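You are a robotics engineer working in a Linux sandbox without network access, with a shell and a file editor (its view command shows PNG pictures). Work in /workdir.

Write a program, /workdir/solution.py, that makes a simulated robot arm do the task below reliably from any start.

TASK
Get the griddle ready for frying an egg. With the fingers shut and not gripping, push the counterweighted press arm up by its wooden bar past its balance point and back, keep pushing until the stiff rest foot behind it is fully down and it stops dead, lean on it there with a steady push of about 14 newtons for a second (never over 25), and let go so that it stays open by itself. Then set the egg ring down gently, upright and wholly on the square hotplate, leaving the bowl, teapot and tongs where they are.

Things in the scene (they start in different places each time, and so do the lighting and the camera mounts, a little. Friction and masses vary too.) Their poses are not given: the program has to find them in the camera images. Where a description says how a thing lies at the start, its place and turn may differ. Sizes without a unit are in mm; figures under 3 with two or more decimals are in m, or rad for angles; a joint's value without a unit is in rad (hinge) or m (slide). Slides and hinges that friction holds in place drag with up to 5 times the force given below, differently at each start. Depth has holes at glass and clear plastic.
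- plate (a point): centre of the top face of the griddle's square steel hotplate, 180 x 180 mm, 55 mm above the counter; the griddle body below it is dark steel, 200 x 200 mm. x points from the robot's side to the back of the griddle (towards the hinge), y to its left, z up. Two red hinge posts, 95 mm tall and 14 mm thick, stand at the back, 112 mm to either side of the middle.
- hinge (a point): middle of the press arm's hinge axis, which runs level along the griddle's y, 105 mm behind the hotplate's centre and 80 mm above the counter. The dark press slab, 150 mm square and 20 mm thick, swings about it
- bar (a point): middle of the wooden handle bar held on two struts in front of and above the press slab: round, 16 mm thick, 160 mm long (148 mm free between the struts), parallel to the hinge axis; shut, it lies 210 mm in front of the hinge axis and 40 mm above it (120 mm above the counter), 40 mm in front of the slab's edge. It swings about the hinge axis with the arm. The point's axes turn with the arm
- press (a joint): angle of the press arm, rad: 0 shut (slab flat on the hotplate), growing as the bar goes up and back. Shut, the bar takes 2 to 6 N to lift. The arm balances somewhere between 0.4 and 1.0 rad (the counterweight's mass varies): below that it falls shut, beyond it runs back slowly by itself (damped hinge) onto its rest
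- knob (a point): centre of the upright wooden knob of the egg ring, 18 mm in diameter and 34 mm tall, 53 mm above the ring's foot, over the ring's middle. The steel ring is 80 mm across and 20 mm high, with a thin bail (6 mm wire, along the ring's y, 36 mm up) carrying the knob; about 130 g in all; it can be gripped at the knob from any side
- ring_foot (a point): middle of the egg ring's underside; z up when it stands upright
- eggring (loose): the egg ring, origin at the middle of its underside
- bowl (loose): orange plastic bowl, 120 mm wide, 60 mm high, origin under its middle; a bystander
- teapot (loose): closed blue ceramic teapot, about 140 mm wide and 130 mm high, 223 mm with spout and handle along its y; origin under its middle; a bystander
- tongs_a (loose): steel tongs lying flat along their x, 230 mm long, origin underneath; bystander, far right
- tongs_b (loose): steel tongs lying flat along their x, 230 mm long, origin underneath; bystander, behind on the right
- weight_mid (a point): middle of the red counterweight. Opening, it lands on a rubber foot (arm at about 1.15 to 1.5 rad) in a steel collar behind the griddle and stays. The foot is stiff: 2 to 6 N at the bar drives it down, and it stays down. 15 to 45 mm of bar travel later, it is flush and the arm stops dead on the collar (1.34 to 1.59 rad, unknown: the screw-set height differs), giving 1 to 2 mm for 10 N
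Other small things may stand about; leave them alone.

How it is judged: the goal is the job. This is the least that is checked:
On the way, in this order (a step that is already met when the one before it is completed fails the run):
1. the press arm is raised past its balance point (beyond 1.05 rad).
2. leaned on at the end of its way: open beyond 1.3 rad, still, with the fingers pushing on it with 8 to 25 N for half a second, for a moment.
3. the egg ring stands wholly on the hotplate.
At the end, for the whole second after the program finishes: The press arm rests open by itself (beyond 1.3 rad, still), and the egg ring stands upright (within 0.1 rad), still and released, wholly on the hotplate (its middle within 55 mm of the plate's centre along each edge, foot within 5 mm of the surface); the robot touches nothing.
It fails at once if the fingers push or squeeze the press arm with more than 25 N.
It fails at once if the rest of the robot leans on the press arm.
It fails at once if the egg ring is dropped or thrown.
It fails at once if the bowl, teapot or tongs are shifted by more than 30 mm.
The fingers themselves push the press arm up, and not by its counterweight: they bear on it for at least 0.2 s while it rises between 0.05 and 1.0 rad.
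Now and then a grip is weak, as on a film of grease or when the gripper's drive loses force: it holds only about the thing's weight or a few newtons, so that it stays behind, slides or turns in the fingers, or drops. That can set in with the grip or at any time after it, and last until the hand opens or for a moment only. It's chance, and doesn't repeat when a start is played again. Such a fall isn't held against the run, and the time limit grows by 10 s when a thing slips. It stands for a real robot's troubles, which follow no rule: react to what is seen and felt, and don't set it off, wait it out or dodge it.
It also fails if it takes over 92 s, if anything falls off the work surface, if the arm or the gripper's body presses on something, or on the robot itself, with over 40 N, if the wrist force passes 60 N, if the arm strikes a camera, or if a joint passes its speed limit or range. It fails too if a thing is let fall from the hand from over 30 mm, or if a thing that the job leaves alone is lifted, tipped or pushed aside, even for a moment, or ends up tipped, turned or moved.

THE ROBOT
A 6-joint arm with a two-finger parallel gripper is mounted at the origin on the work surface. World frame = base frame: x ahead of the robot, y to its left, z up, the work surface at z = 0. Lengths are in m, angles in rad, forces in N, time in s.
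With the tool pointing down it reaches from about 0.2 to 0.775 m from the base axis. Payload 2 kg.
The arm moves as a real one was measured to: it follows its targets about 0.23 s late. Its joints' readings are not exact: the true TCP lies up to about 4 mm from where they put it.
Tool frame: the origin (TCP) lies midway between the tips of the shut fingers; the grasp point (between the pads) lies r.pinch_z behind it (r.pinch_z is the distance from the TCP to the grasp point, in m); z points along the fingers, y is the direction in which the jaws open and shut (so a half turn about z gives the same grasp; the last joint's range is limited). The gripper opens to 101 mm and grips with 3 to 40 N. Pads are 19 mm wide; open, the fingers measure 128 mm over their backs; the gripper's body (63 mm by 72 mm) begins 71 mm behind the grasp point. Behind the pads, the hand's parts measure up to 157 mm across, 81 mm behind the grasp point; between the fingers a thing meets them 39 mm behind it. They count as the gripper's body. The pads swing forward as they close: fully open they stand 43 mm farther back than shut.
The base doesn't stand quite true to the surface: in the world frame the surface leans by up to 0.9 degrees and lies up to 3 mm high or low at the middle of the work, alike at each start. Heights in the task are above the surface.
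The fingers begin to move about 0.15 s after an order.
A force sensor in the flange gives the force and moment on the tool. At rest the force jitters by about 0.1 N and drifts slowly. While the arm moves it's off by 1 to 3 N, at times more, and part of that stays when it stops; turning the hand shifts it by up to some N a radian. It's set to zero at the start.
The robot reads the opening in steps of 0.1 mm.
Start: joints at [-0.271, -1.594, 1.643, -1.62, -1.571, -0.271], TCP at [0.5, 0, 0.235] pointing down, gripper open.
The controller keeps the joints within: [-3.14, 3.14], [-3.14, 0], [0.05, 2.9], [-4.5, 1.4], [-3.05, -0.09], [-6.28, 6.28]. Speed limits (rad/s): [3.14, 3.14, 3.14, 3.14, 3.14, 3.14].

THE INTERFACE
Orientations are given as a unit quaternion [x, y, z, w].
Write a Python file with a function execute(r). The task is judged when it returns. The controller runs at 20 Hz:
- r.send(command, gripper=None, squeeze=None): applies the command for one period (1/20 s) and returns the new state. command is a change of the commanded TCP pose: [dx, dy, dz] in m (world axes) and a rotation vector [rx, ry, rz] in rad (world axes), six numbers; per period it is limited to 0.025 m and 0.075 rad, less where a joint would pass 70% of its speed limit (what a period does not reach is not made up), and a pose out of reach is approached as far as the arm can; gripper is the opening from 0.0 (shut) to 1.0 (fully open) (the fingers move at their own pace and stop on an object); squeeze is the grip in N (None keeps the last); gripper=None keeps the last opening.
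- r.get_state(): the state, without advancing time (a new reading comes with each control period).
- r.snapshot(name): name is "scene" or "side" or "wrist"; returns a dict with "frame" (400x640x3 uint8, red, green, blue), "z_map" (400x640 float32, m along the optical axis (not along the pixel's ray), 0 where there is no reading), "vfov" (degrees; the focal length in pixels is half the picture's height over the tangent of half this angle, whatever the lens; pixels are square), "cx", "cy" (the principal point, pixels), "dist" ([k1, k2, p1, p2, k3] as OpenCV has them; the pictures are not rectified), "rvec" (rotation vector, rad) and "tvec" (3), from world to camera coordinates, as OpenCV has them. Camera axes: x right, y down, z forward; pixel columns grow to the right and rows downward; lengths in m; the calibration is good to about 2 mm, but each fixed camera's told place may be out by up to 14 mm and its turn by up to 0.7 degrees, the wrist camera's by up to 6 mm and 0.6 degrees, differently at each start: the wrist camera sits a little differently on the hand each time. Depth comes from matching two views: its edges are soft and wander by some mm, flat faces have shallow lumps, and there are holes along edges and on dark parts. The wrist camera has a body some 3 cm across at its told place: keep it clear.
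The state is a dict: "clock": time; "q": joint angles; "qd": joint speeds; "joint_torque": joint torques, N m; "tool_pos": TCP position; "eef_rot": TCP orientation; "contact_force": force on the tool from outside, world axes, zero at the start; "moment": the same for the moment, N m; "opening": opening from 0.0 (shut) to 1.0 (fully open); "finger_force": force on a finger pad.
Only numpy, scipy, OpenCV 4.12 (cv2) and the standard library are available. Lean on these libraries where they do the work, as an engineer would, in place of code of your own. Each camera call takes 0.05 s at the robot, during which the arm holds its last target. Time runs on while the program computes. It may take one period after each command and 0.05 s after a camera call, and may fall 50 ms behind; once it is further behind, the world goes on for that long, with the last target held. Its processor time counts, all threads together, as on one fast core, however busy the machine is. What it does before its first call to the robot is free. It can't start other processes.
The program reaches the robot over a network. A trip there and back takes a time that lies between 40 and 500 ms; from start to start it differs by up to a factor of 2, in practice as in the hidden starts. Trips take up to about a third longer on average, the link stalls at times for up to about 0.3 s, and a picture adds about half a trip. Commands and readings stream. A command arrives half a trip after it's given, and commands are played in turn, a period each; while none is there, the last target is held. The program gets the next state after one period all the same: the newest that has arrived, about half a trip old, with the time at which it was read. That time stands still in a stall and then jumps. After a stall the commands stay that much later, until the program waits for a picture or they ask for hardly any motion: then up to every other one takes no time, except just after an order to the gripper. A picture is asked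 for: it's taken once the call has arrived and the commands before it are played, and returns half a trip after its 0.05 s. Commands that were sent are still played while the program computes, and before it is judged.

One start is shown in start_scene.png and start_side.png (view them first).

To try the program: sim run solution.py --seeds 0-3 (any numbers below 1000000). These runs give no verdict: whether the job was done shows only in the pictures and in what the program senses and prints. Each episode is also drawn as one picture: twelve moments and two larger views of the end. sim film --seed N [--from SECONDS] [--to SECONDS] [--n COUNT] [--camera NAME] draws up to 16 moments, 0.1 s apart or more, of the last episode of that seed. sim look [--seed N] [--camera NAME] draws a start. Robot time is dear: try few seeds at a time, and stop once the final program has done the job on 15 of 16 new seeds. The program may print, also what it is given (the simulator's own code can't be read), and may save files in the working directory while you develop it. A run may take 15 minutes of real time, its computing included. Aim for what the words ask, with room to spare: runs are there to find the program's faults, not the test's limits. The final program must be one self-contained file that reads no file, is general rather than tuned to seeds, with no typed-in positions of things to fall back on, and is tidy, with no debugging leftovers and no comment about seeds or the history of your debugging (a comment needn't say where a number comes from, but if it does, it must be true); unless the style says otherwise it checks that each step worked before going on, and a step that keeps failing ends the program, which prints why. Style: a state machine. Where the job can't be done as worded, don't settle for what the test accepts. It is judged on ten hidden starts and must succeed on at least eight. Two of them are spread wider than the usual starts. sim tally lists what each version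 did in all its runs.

View /workdir/start_scene.png

View /workdir/start_side.png

```bash
cd /workdir; ls -la; sim --help; sim run --help; sim look --help; sim film --help; nproc; python3 -V
```

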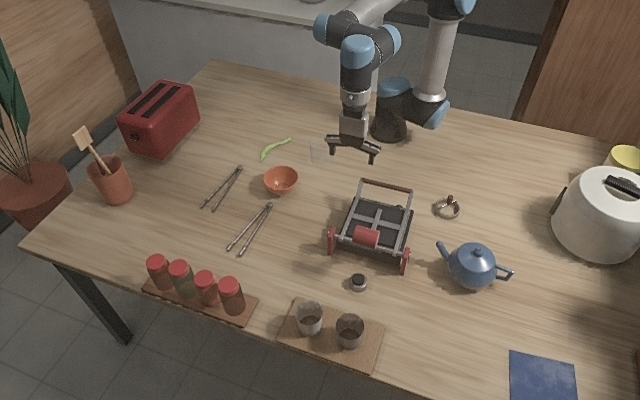

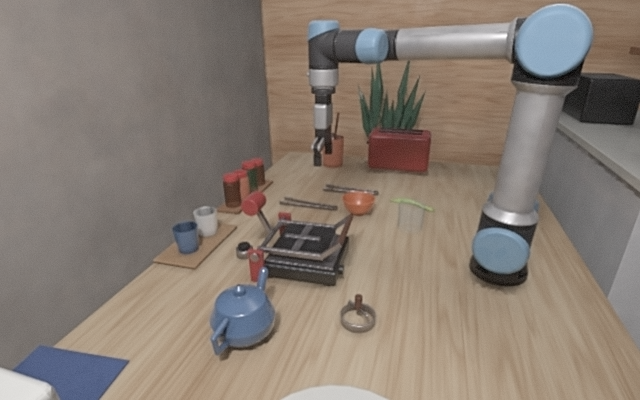

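```text
total 704
drwxr-xr-x  3 agent agent   4096 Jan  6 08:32 .
drwxr-xr-x 23 root  root    4096 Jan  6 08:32 ..
drwxr-xr-x  2 agent agent   4096 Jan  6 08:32 pics
-rw-r--r--  1 agent agent 364094 Jan  1  1970 start_scene.png
-rw-r--r--  1 agent agent 340926 Jan  1  1970 start_side.png
usage: sim [-h] {run,look,film,tally} ...

positional arguments:
  {run,look,film,tally}

options:
  -h, --help            show this help message and exit
usage: sim run [-h] [--seeds SEEDS] [--film] program

positional arguments:
  program

options:
  -h, --help     show this help message and exit
  --seeds SEEDS
  --film
usage: sim look [-h] [--seed SEED] [--camera CAMERA]

options:
  -h, --help       show this help message and exit
  --seed SEED
  --camera CAMERA
usage: sim film [-h] [--seed SEED] [--from START] [--to STOP] [--n N]
                [--camera CAMERA]

options:
  -h, --help       show this help message and exit
  --seed SEED
  --from START
  --to STOP
  --n N
  --camera CAMERA
4
Python 3.13.15
```

```bash
cd /workdir; for s in 1 2 3; do sim look --seed $s; done; sim look --seed 1 --camera wrist; ls pics; sim tally; python3 -c "import matplotlib; print('mpl')"; python3 -c "import cv2, scipy; print(cv2.__version__, scipy.__version__)"
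```

```text
picture: /workdir/pics/look_1.png
picture: /workdir/pics/look_2.png
picture: /workdir/pics/look_3.png
picture: /workdir/pics/look_4.png
look_1.png
look_2.png
look_3.png
look_4.png
no runs yet
4.12.0 1.16.1
Traceback (most recent call last):
  File "<string>", line 1, in <module>
    import matplotlib; print('mpl')
    ^^^^^^^^^^^^^^^^^
ModuleNotFoundError: No module named 'matplotlib'
```

View /workdir/pics/look_1.png

View /workdir/pics/look_2.png

View /workdir/pics/look_3.png

View /workdir/pics/look_4.png

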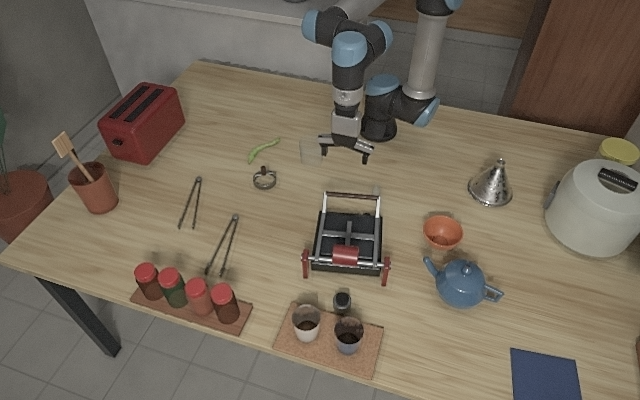

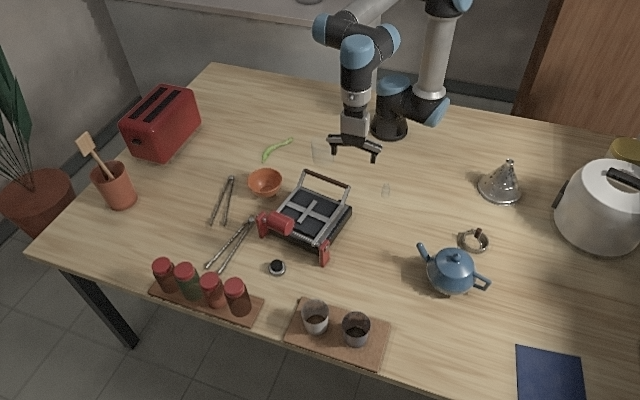

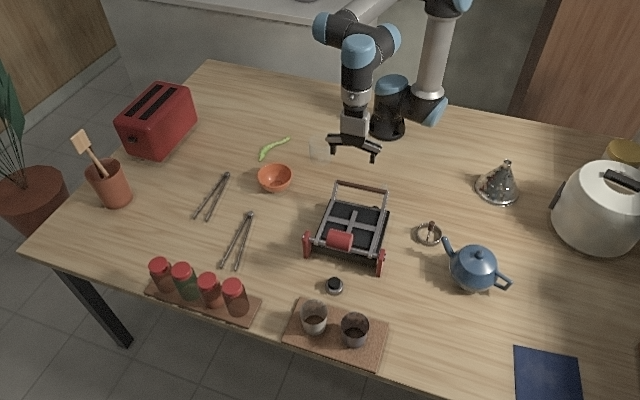

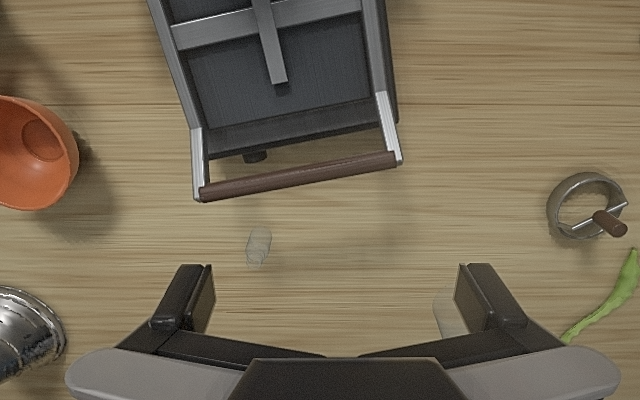

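```bash
cd /workdir; mkdir -p data; cat > collect.py <<'E'
import numpy as np, pickle, time
def execute(r):
    D={'pinch':r.pinch_z}
    s=r.get_state(); print(s, r.pinch_z, [a for a in dir(r) if not a.startswith('_')])
    D['s0']=s
    for n in ('scene','side','wrist'):
        D[n]=r.snapshot(n); print(n, r.get_state()['clock'], {k:v for k,v in D[n].items() if k not in('frame','z_map')})
    log=[]
    def mv(d,n,g=None):
        for i in range(n):
            log.append(r.send(list(np.array(d)/n),gripper=g))
        for i in range(16): log.append(r.send([0]*6))
    mv([0,0,0.14,0,0,0],14,0.0)
    D['w1']=r.snapshot('wrist'); D['s1']=r.get_state()
    D['log']=log
    print(D['s1'])
    pickle.dump(D,open('data/c%d.pkl'%(time.time()*1000%1e9),'wb'))
E
sim run collect.py --seeds 0-3; ls data
```

```text
seed 0: ran (3.29 s)
  peaks (forces smoothed over 0.04 s; joint_speed as a share of its limit): {'wrist_N': 0.86, 'joint_speed': 0.2}
  printed:
    {'clock': 0.0, 'q': array([-0.271296, -1.5939  ,  1.6434  , -1.6203  , -1.5708  , -0.271308]), 'qd': array([ 0.00098819, -0.00051233, -0.00190446, -0.00075261, -0.00150853,
           -0.00022648]), 'joint_torque': array([ 5.49339907e-03, -2.07964110e+01, -2.25177537e+01, -2.45703080e+00,
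           -1.50059062e-03,  1.90660662e-02]), 'tool_pos': array([4.99993342e-01, 1.08253483e-05, 2.34993867e-01]), 'eef_rot': array([1.00000000e+00, 5.99999663e-06, 1.27724092e-06, 2.26160861e-06]), 'contact_force': array([0., 0., 0.]), 'moment': array([-5.97932999e-05, -8.41310832e-04,  5.08917672e-04]), 'finger_force': 0.0, 'opening': 1.0003174603174603} 0.015 ['Unreachable', 'get_state', 'pinch_z', 'send', 'snapshot']
    scene 0.1 {'vfov': 49.39798838780041, 'cx': 327.66353087163964, 'cy': 197.13827746545687, 'dist': array([-0.01646129,  0.        ,  0.        ,  0.        ,  0.        ]), 'rvec': array([ 1.48701702,  2.11430454, -0.8105492 ]), 'tvec': array([ 0.20946021, -0.24969953,  1.73777893])}
    side 0.225 {'vfov': 56.30402746834051, 'cx': 320.2901427310562, 'cy': 202.0825086204857, 'dist': array([-0.04342225,  0.        ,  0.        ,  0.        ,  0.        ]), 'rvec': array([ 0.39384617, -2.49151703,  1.63779599]), 'tvec': array([0.47479699, 0.19831422, 1.00340381])}
    wrist 0.35 {'vfov': 55.41264797249678, 'cx': 317.35053700039197, 'cy': 195.89708006016758, 'dist': array([-0.03044029,  0.        ,  0.        ,  0.        ,  0.        ]), 'rvec': array([-1.980263  ,  1.9783272 ,  0.43947688]), 'tvec': array([0.01075125, 0.36832885, 0.62267507])}
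    {'clock': 1.9667, 'q': array([-0.271296, -1.550328,  1.237776, -1.258248, -1.5708  , -0.271296]), 'qd': array([ 7.88131652e-04,  8.43263179e-05, -3.00169393e-03,  2.26461393e-04,
           -1.12442737e-03,  1.47573478e-03]), 'joint_torque': array([-5.49406528e-03, -2.19307569e+01, -2.15384341e+01, -2.44939695e+00,
            1.14714174e-02,  3.75621596e-02]), 'tool_pos': array([4.99998293e-01, 9.44837530e-06, 3.74949637e-01]), 'eef_rot': array([ 1.00000000e+00, -3.37364510e-12,  1.27725449e-06,  2.26160095e-06]), 'contact_force': array([ 0.2548125 ,  0.19552477, -0.56037556]), 'moment': array([0.01060061, 0.00423611, 0.00342378]), 'finger_force': 0.0, 'opening': -0.0}
seed 1: ran (3.33 s)
  peaks (forces smoothed over 0.04 s; joint_speed as a share of its limit): {'wrist_N': 0.86, 'joint_speed': 0.2}
  printed:
    {'clock': 0.0, 'q': array([-0.271296, -1.5939  ,  1.6434  , -1.6203  , -1.5708  , -0.271296]), 'qd': array([-3.32888097e-04,  4.18936920e-04, -1.62269457e-03, -3.70329117e-05,
            2.16762543e-03,  1.44042490e-03]), 'joint_torque': array([ 1.58308992e-02, -2.08589218e+01, -2.24941600e+01, -2.44995138e+00,
            5.11770091e-02,  4.43901142e-02]), 'tool_pos': array([4.99993342e-01, 1.08253483e-05, 2.34993867e-01]), 'eef_rot': array([ 1.00000000e+00, -3.37364661e-12,  1.27725449e-06,  2.26160095e-06]), 'contact_force': array([0., 0., 0.]), 'moment': array([0.00975127, 0.00650047, 0.00367439]), 'finger_force': 0.0, 'opening': 1.0003174603174603} 0.015 ['Unreachable', 'get_state', 'pinch_z', 'send', 'snapshot']
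    scene 0.1167 {'vfov': 49.39798838780041, 'cx': 327.66353087163964, 'cy': 197.13827746545687, 'dist': array([-0.01646129,  0.        ,  0.        ,  0.        ,  0.        ]), 'rvec': array([ 1.5122322 ,  2.0846723 , -0.81198484]), 'tvec': array([ 0.20026542, -0.27155246,  1.7095952 ])}
    side 0.2417 {'vfov': 56.30402746834051, 'cx': 320.2901427310562, 'cy': 202.0825086204857, 'dist': array([-0.04342225,  0.        ,  0.        ,  0.        ,  0.        ]), 'rvec': array([ 0.33060418, -2.48876794,  1.62011971]), 'tvec': array([0.48084441, 0.18265952, 1.02577661])}
    wrist 0.375 {'vfov': 55.41264797249678, 'cx': 317.35053700039197, 'cy': 195.89708006016758, 'dist': array([-0.03044029,  0.        ,  0.        ,  0.        ,  0.        ]), 'rvec': array([-1.98026294,  1.97832716,  0.43947696]), 'tvec': array([0.01075327, 0.36832851, 0.62267707])}
    {'clock': 2.0083, 'q': array([-0.271308, -1.550328,  1.237764, -1.258236, -1.5708  , -0.271296]), 'qd': array([-8.80373728e-04, -8.13119917e-04, -8.84459583e-07,  2.36643548e-03,
           -1.19714933e-03,  2.81358604e-04]), 'joint_torque': array([-6.94886031e-02, -2.18428318e+01, -2.14706972e+01, -2.49405562e+00,
            3.18721909e-03, -2.01657053e-02]), 'tool_pos': array([4.99996899e-01, 3.83603266e-06, 3.74954113e-01]), 'eef_rot': array([ 1.00000000e+00, -6.00000337e-06,  1.27724092e-06,  2.26160861e-06]), 'contact_force': array([ 0.38754555, -0.07490502, -0.6946892 ]), 'moment': array([-0.00205092, -0.00762947,  0.00097891]), 'finger_force': 0.0, 'opening': -0.0}
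seed 2: ran (3.3 s)
  peaks (forces smoothed over 0.04 s; joint_speed as a share of its limit): {'wrist_N': 0.86, 'joint_speed': 0.2}
  printed:
    {'clock': 0.0, 'q': array([-0.271296, -1.5939  ,  1.6434  , -1.6203  , -1.5708  , -0.271296]), 'qd': array([-0.00057112, -0.00077381,  0.0012235 ,  0.00073175,  0.00124195,
           -0.0016312 ]), 'joint_torque': array([ 5.66465055e-03, -2.09009423e+01, -2.25196167e+01, -2.45798113e+00,
            2.82494700e-03, -3.43407404e-02]), 'tool_pos': array([4.99993342e-01, 1.08253483e-05, 2.34993867e-01]), 'eef_rot': array([ 1.00000000e+00, -3.37364661e-12,  1.27725449e-06,  2.26160095e-06]), 'contact_force': array([0., 0., 0.]), 'moment': array([-0.00014969,  0.00141665,  0.00106828]), 'finger_force': 0.0, 'opening': 1.0003174603174603} 0.015 ['Unreachable', 'get_state', 'pinch_z', 'send', 'snapshot']
    scene 0.1 {'vfov': 49.39798838780041, 'cx': 327.66353087163964, 'cy': 197.13827746545687, 'dist': array([-0.01646129,  0.        ,  0.        ,  0.        ,  0.        ]), 'rvec': array([ 1.50104672,  2.11205956, -0.83723792]), 'tvec': array([ 0.22567195, -0.27237587,  1.73213454])}
    side 0.225 {'vfov': 56.30402746834051, 'cx': 320.2901427310562, 'cy': 202.0825086204857, 'dist': array([-0.04342225,  0.        ,  0.        ,  0.        ,  0.        ]), 'rvec': array([ 0.3755432 , -2.49464814,  1.60640301]), 'tvec': array([0.49290173, 0.20053668, 1.03783571])}
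    wrist 0.35 {'vfov': 55.41264797249678, 'cx': 317.35053700039197, 'cy': 195.89708006016758, 'dist': array([-0.03044029,  0.        ,  0.        ,  0.        ,  0.        ]), 'rvec': array([-1.980263  ,  1.9783272 ,  0.43947688]), 'tvec': array([0.01075725, 0.36832501, 0.62267778])}
    {'clock': 1.975, 'q': array([-0.271296, -1.550328,  1.237776, -1.258248, -1.5708  , -0.271296]), 'qd': array([-0.00168883, -0.00026844, -0.00205755,  0.0016867 ,  0.00142339,
            0.00014231]), 'joint_torque': array([ 4.53283091e-02, -2.18574343e+01, -2.14773068e+01, -2.42670149e+00,
            6.77082102e-02, -8.56329581e-03]), 'tool_pos': array([4.99998293e-01, 9.44837530e-06, 3.74949637e-01]), 'eef_rot': array([ 1.00000000e+00, -3.37364510e-12,  1.27725449e-06,  2.26160095e-06]), 'contact_force': array([-0.26222088, -0.34000195, -0.57587191]), 'moment': array([0.01169748, 0.00661924, 0.00650551]), 'finger_force': 0.0, 'opening': -0.0}
seed 3: ran (3.33 s)
  peaks (forces smoothed over 0.04 s; joint_speed as a share of its limit): {'wrist_N': 0.86, 'joint_speed': 0.2}
  printed:
    {'clock': 0.0, 'q': array([-0.271296, -1.5939  ,  1.6434  , -1.6203  , -1.5708  , -0.271296]), 'qd': array([-0.00088573,  0.00103668,  0.00021772,  0.00111203, -0.00029301,
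           -0.00118257]), 'joint_torque': array([-3.42338931e-02, -2.09715408e+01, -2.25303562e+01, -2.40449962e+00,
            2.53201010e-02, -6.83834022e-03]), 'tool_pos': array([4.99993342e-01, 1.08253483e-05, 2.34993867e-01]), 'eef_rot': array([ 1.00000000e+00, -3.37364661e-12,  1.27725449e-06,  2.26160095e-06]), 'contact_force': array([0., 0., 0.]), 'moment': array([-0.00767663,  0.00120237,  0.00585209]), 'finger_force': 0.0, 'opening': 1.0003174603174603} 0.015 ['Unreachable', 'get_state', 'pinch_z', 'send', 'snapshot']
    scene 0.1083 {'vfov': 49.39798838780041, 'cx': 327.66353087163964, 'cy': 197.13827746545687, 'dist': array([-0.01646129,  0.        ,  0.        ,  0.        ,  0.        ]), 'rvec': array([ 1.50391944,  2.1129451 , -0.83145756]), 'tvec': array([ 0.23638778, -0.27566587,  1.73173696])}
    side 0.2333 {'vfov': 56.30402746834051, 'cx': 320.2901427310562, 'cy': 202.0825086204857, 'dist': array([-0.04342225,  0.        ,  0.        ,  0.        ,  0.        ]), 'rvec': array([ 0.36501928, -2.45742554,  1.67875036]), 'tvec': array([0.46184013, 0.21901401, 1.03306311])}
    wrist 0.3667 {'vfov': 55.41264797249678, 'cx': 317.35053700039197, 'cy': 195.89708006016758, 'dist': array([-0.03044029,  0.        ,  0.        ,  0.        ,  0.        ]), 'rvec': array([-1.9802631 ,  1.97832714,  0.43947703]), 'tvec': array([0.01075309, 0.36832802, 0.6226762 ])}
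    {'clock': 2.0083, 'q': array([-0.271296, -1.550328,  1.237752, -1.258224, -1.5708  , -0.271296]), 'qd': array([-8.04656840e-04,  4.66127341e-05, -1.28510370e-03, -1.73222983e-04,
           -9.78122015e-05, -1.67662739e-03]), 'joint_torque': array([-7.92038111e-02, -2.18709780e+01, -2.14882122e+01, -2.42368139e+00,
            3.34831702e-04, -7.50106350e-02]), 'tool_pos': array([4.99995506e-01, 1.02236300e-05, 3.74958590e-01]), 'eef_rot': array([ 1.00000000e+00, -3.37364510e-12,  1.27725449e-06,  2.26160095e-06]), 'contact_force': array([-0.25867822, -0.15721122, -0.92556351]), 'moment': array([-0.00387478,  0.00608376, -0.0056984 ]), 'finger_force': 0.0, 'opening': -0.0}
seed 0 drawn, picture: /workdir/pics/film_4_0.png
seed 1 drawn, picture: /workdir/pics/film_4_1.png
seed 2 drawn, picture: /workdir/pics/film_4_2.png
seed 3 drawn, picture: /workdir/pics/film_4_3.png
4 run
c224481210.pkl
c224481219.pkl
c224481234.pkl
c224482059.pkl
```

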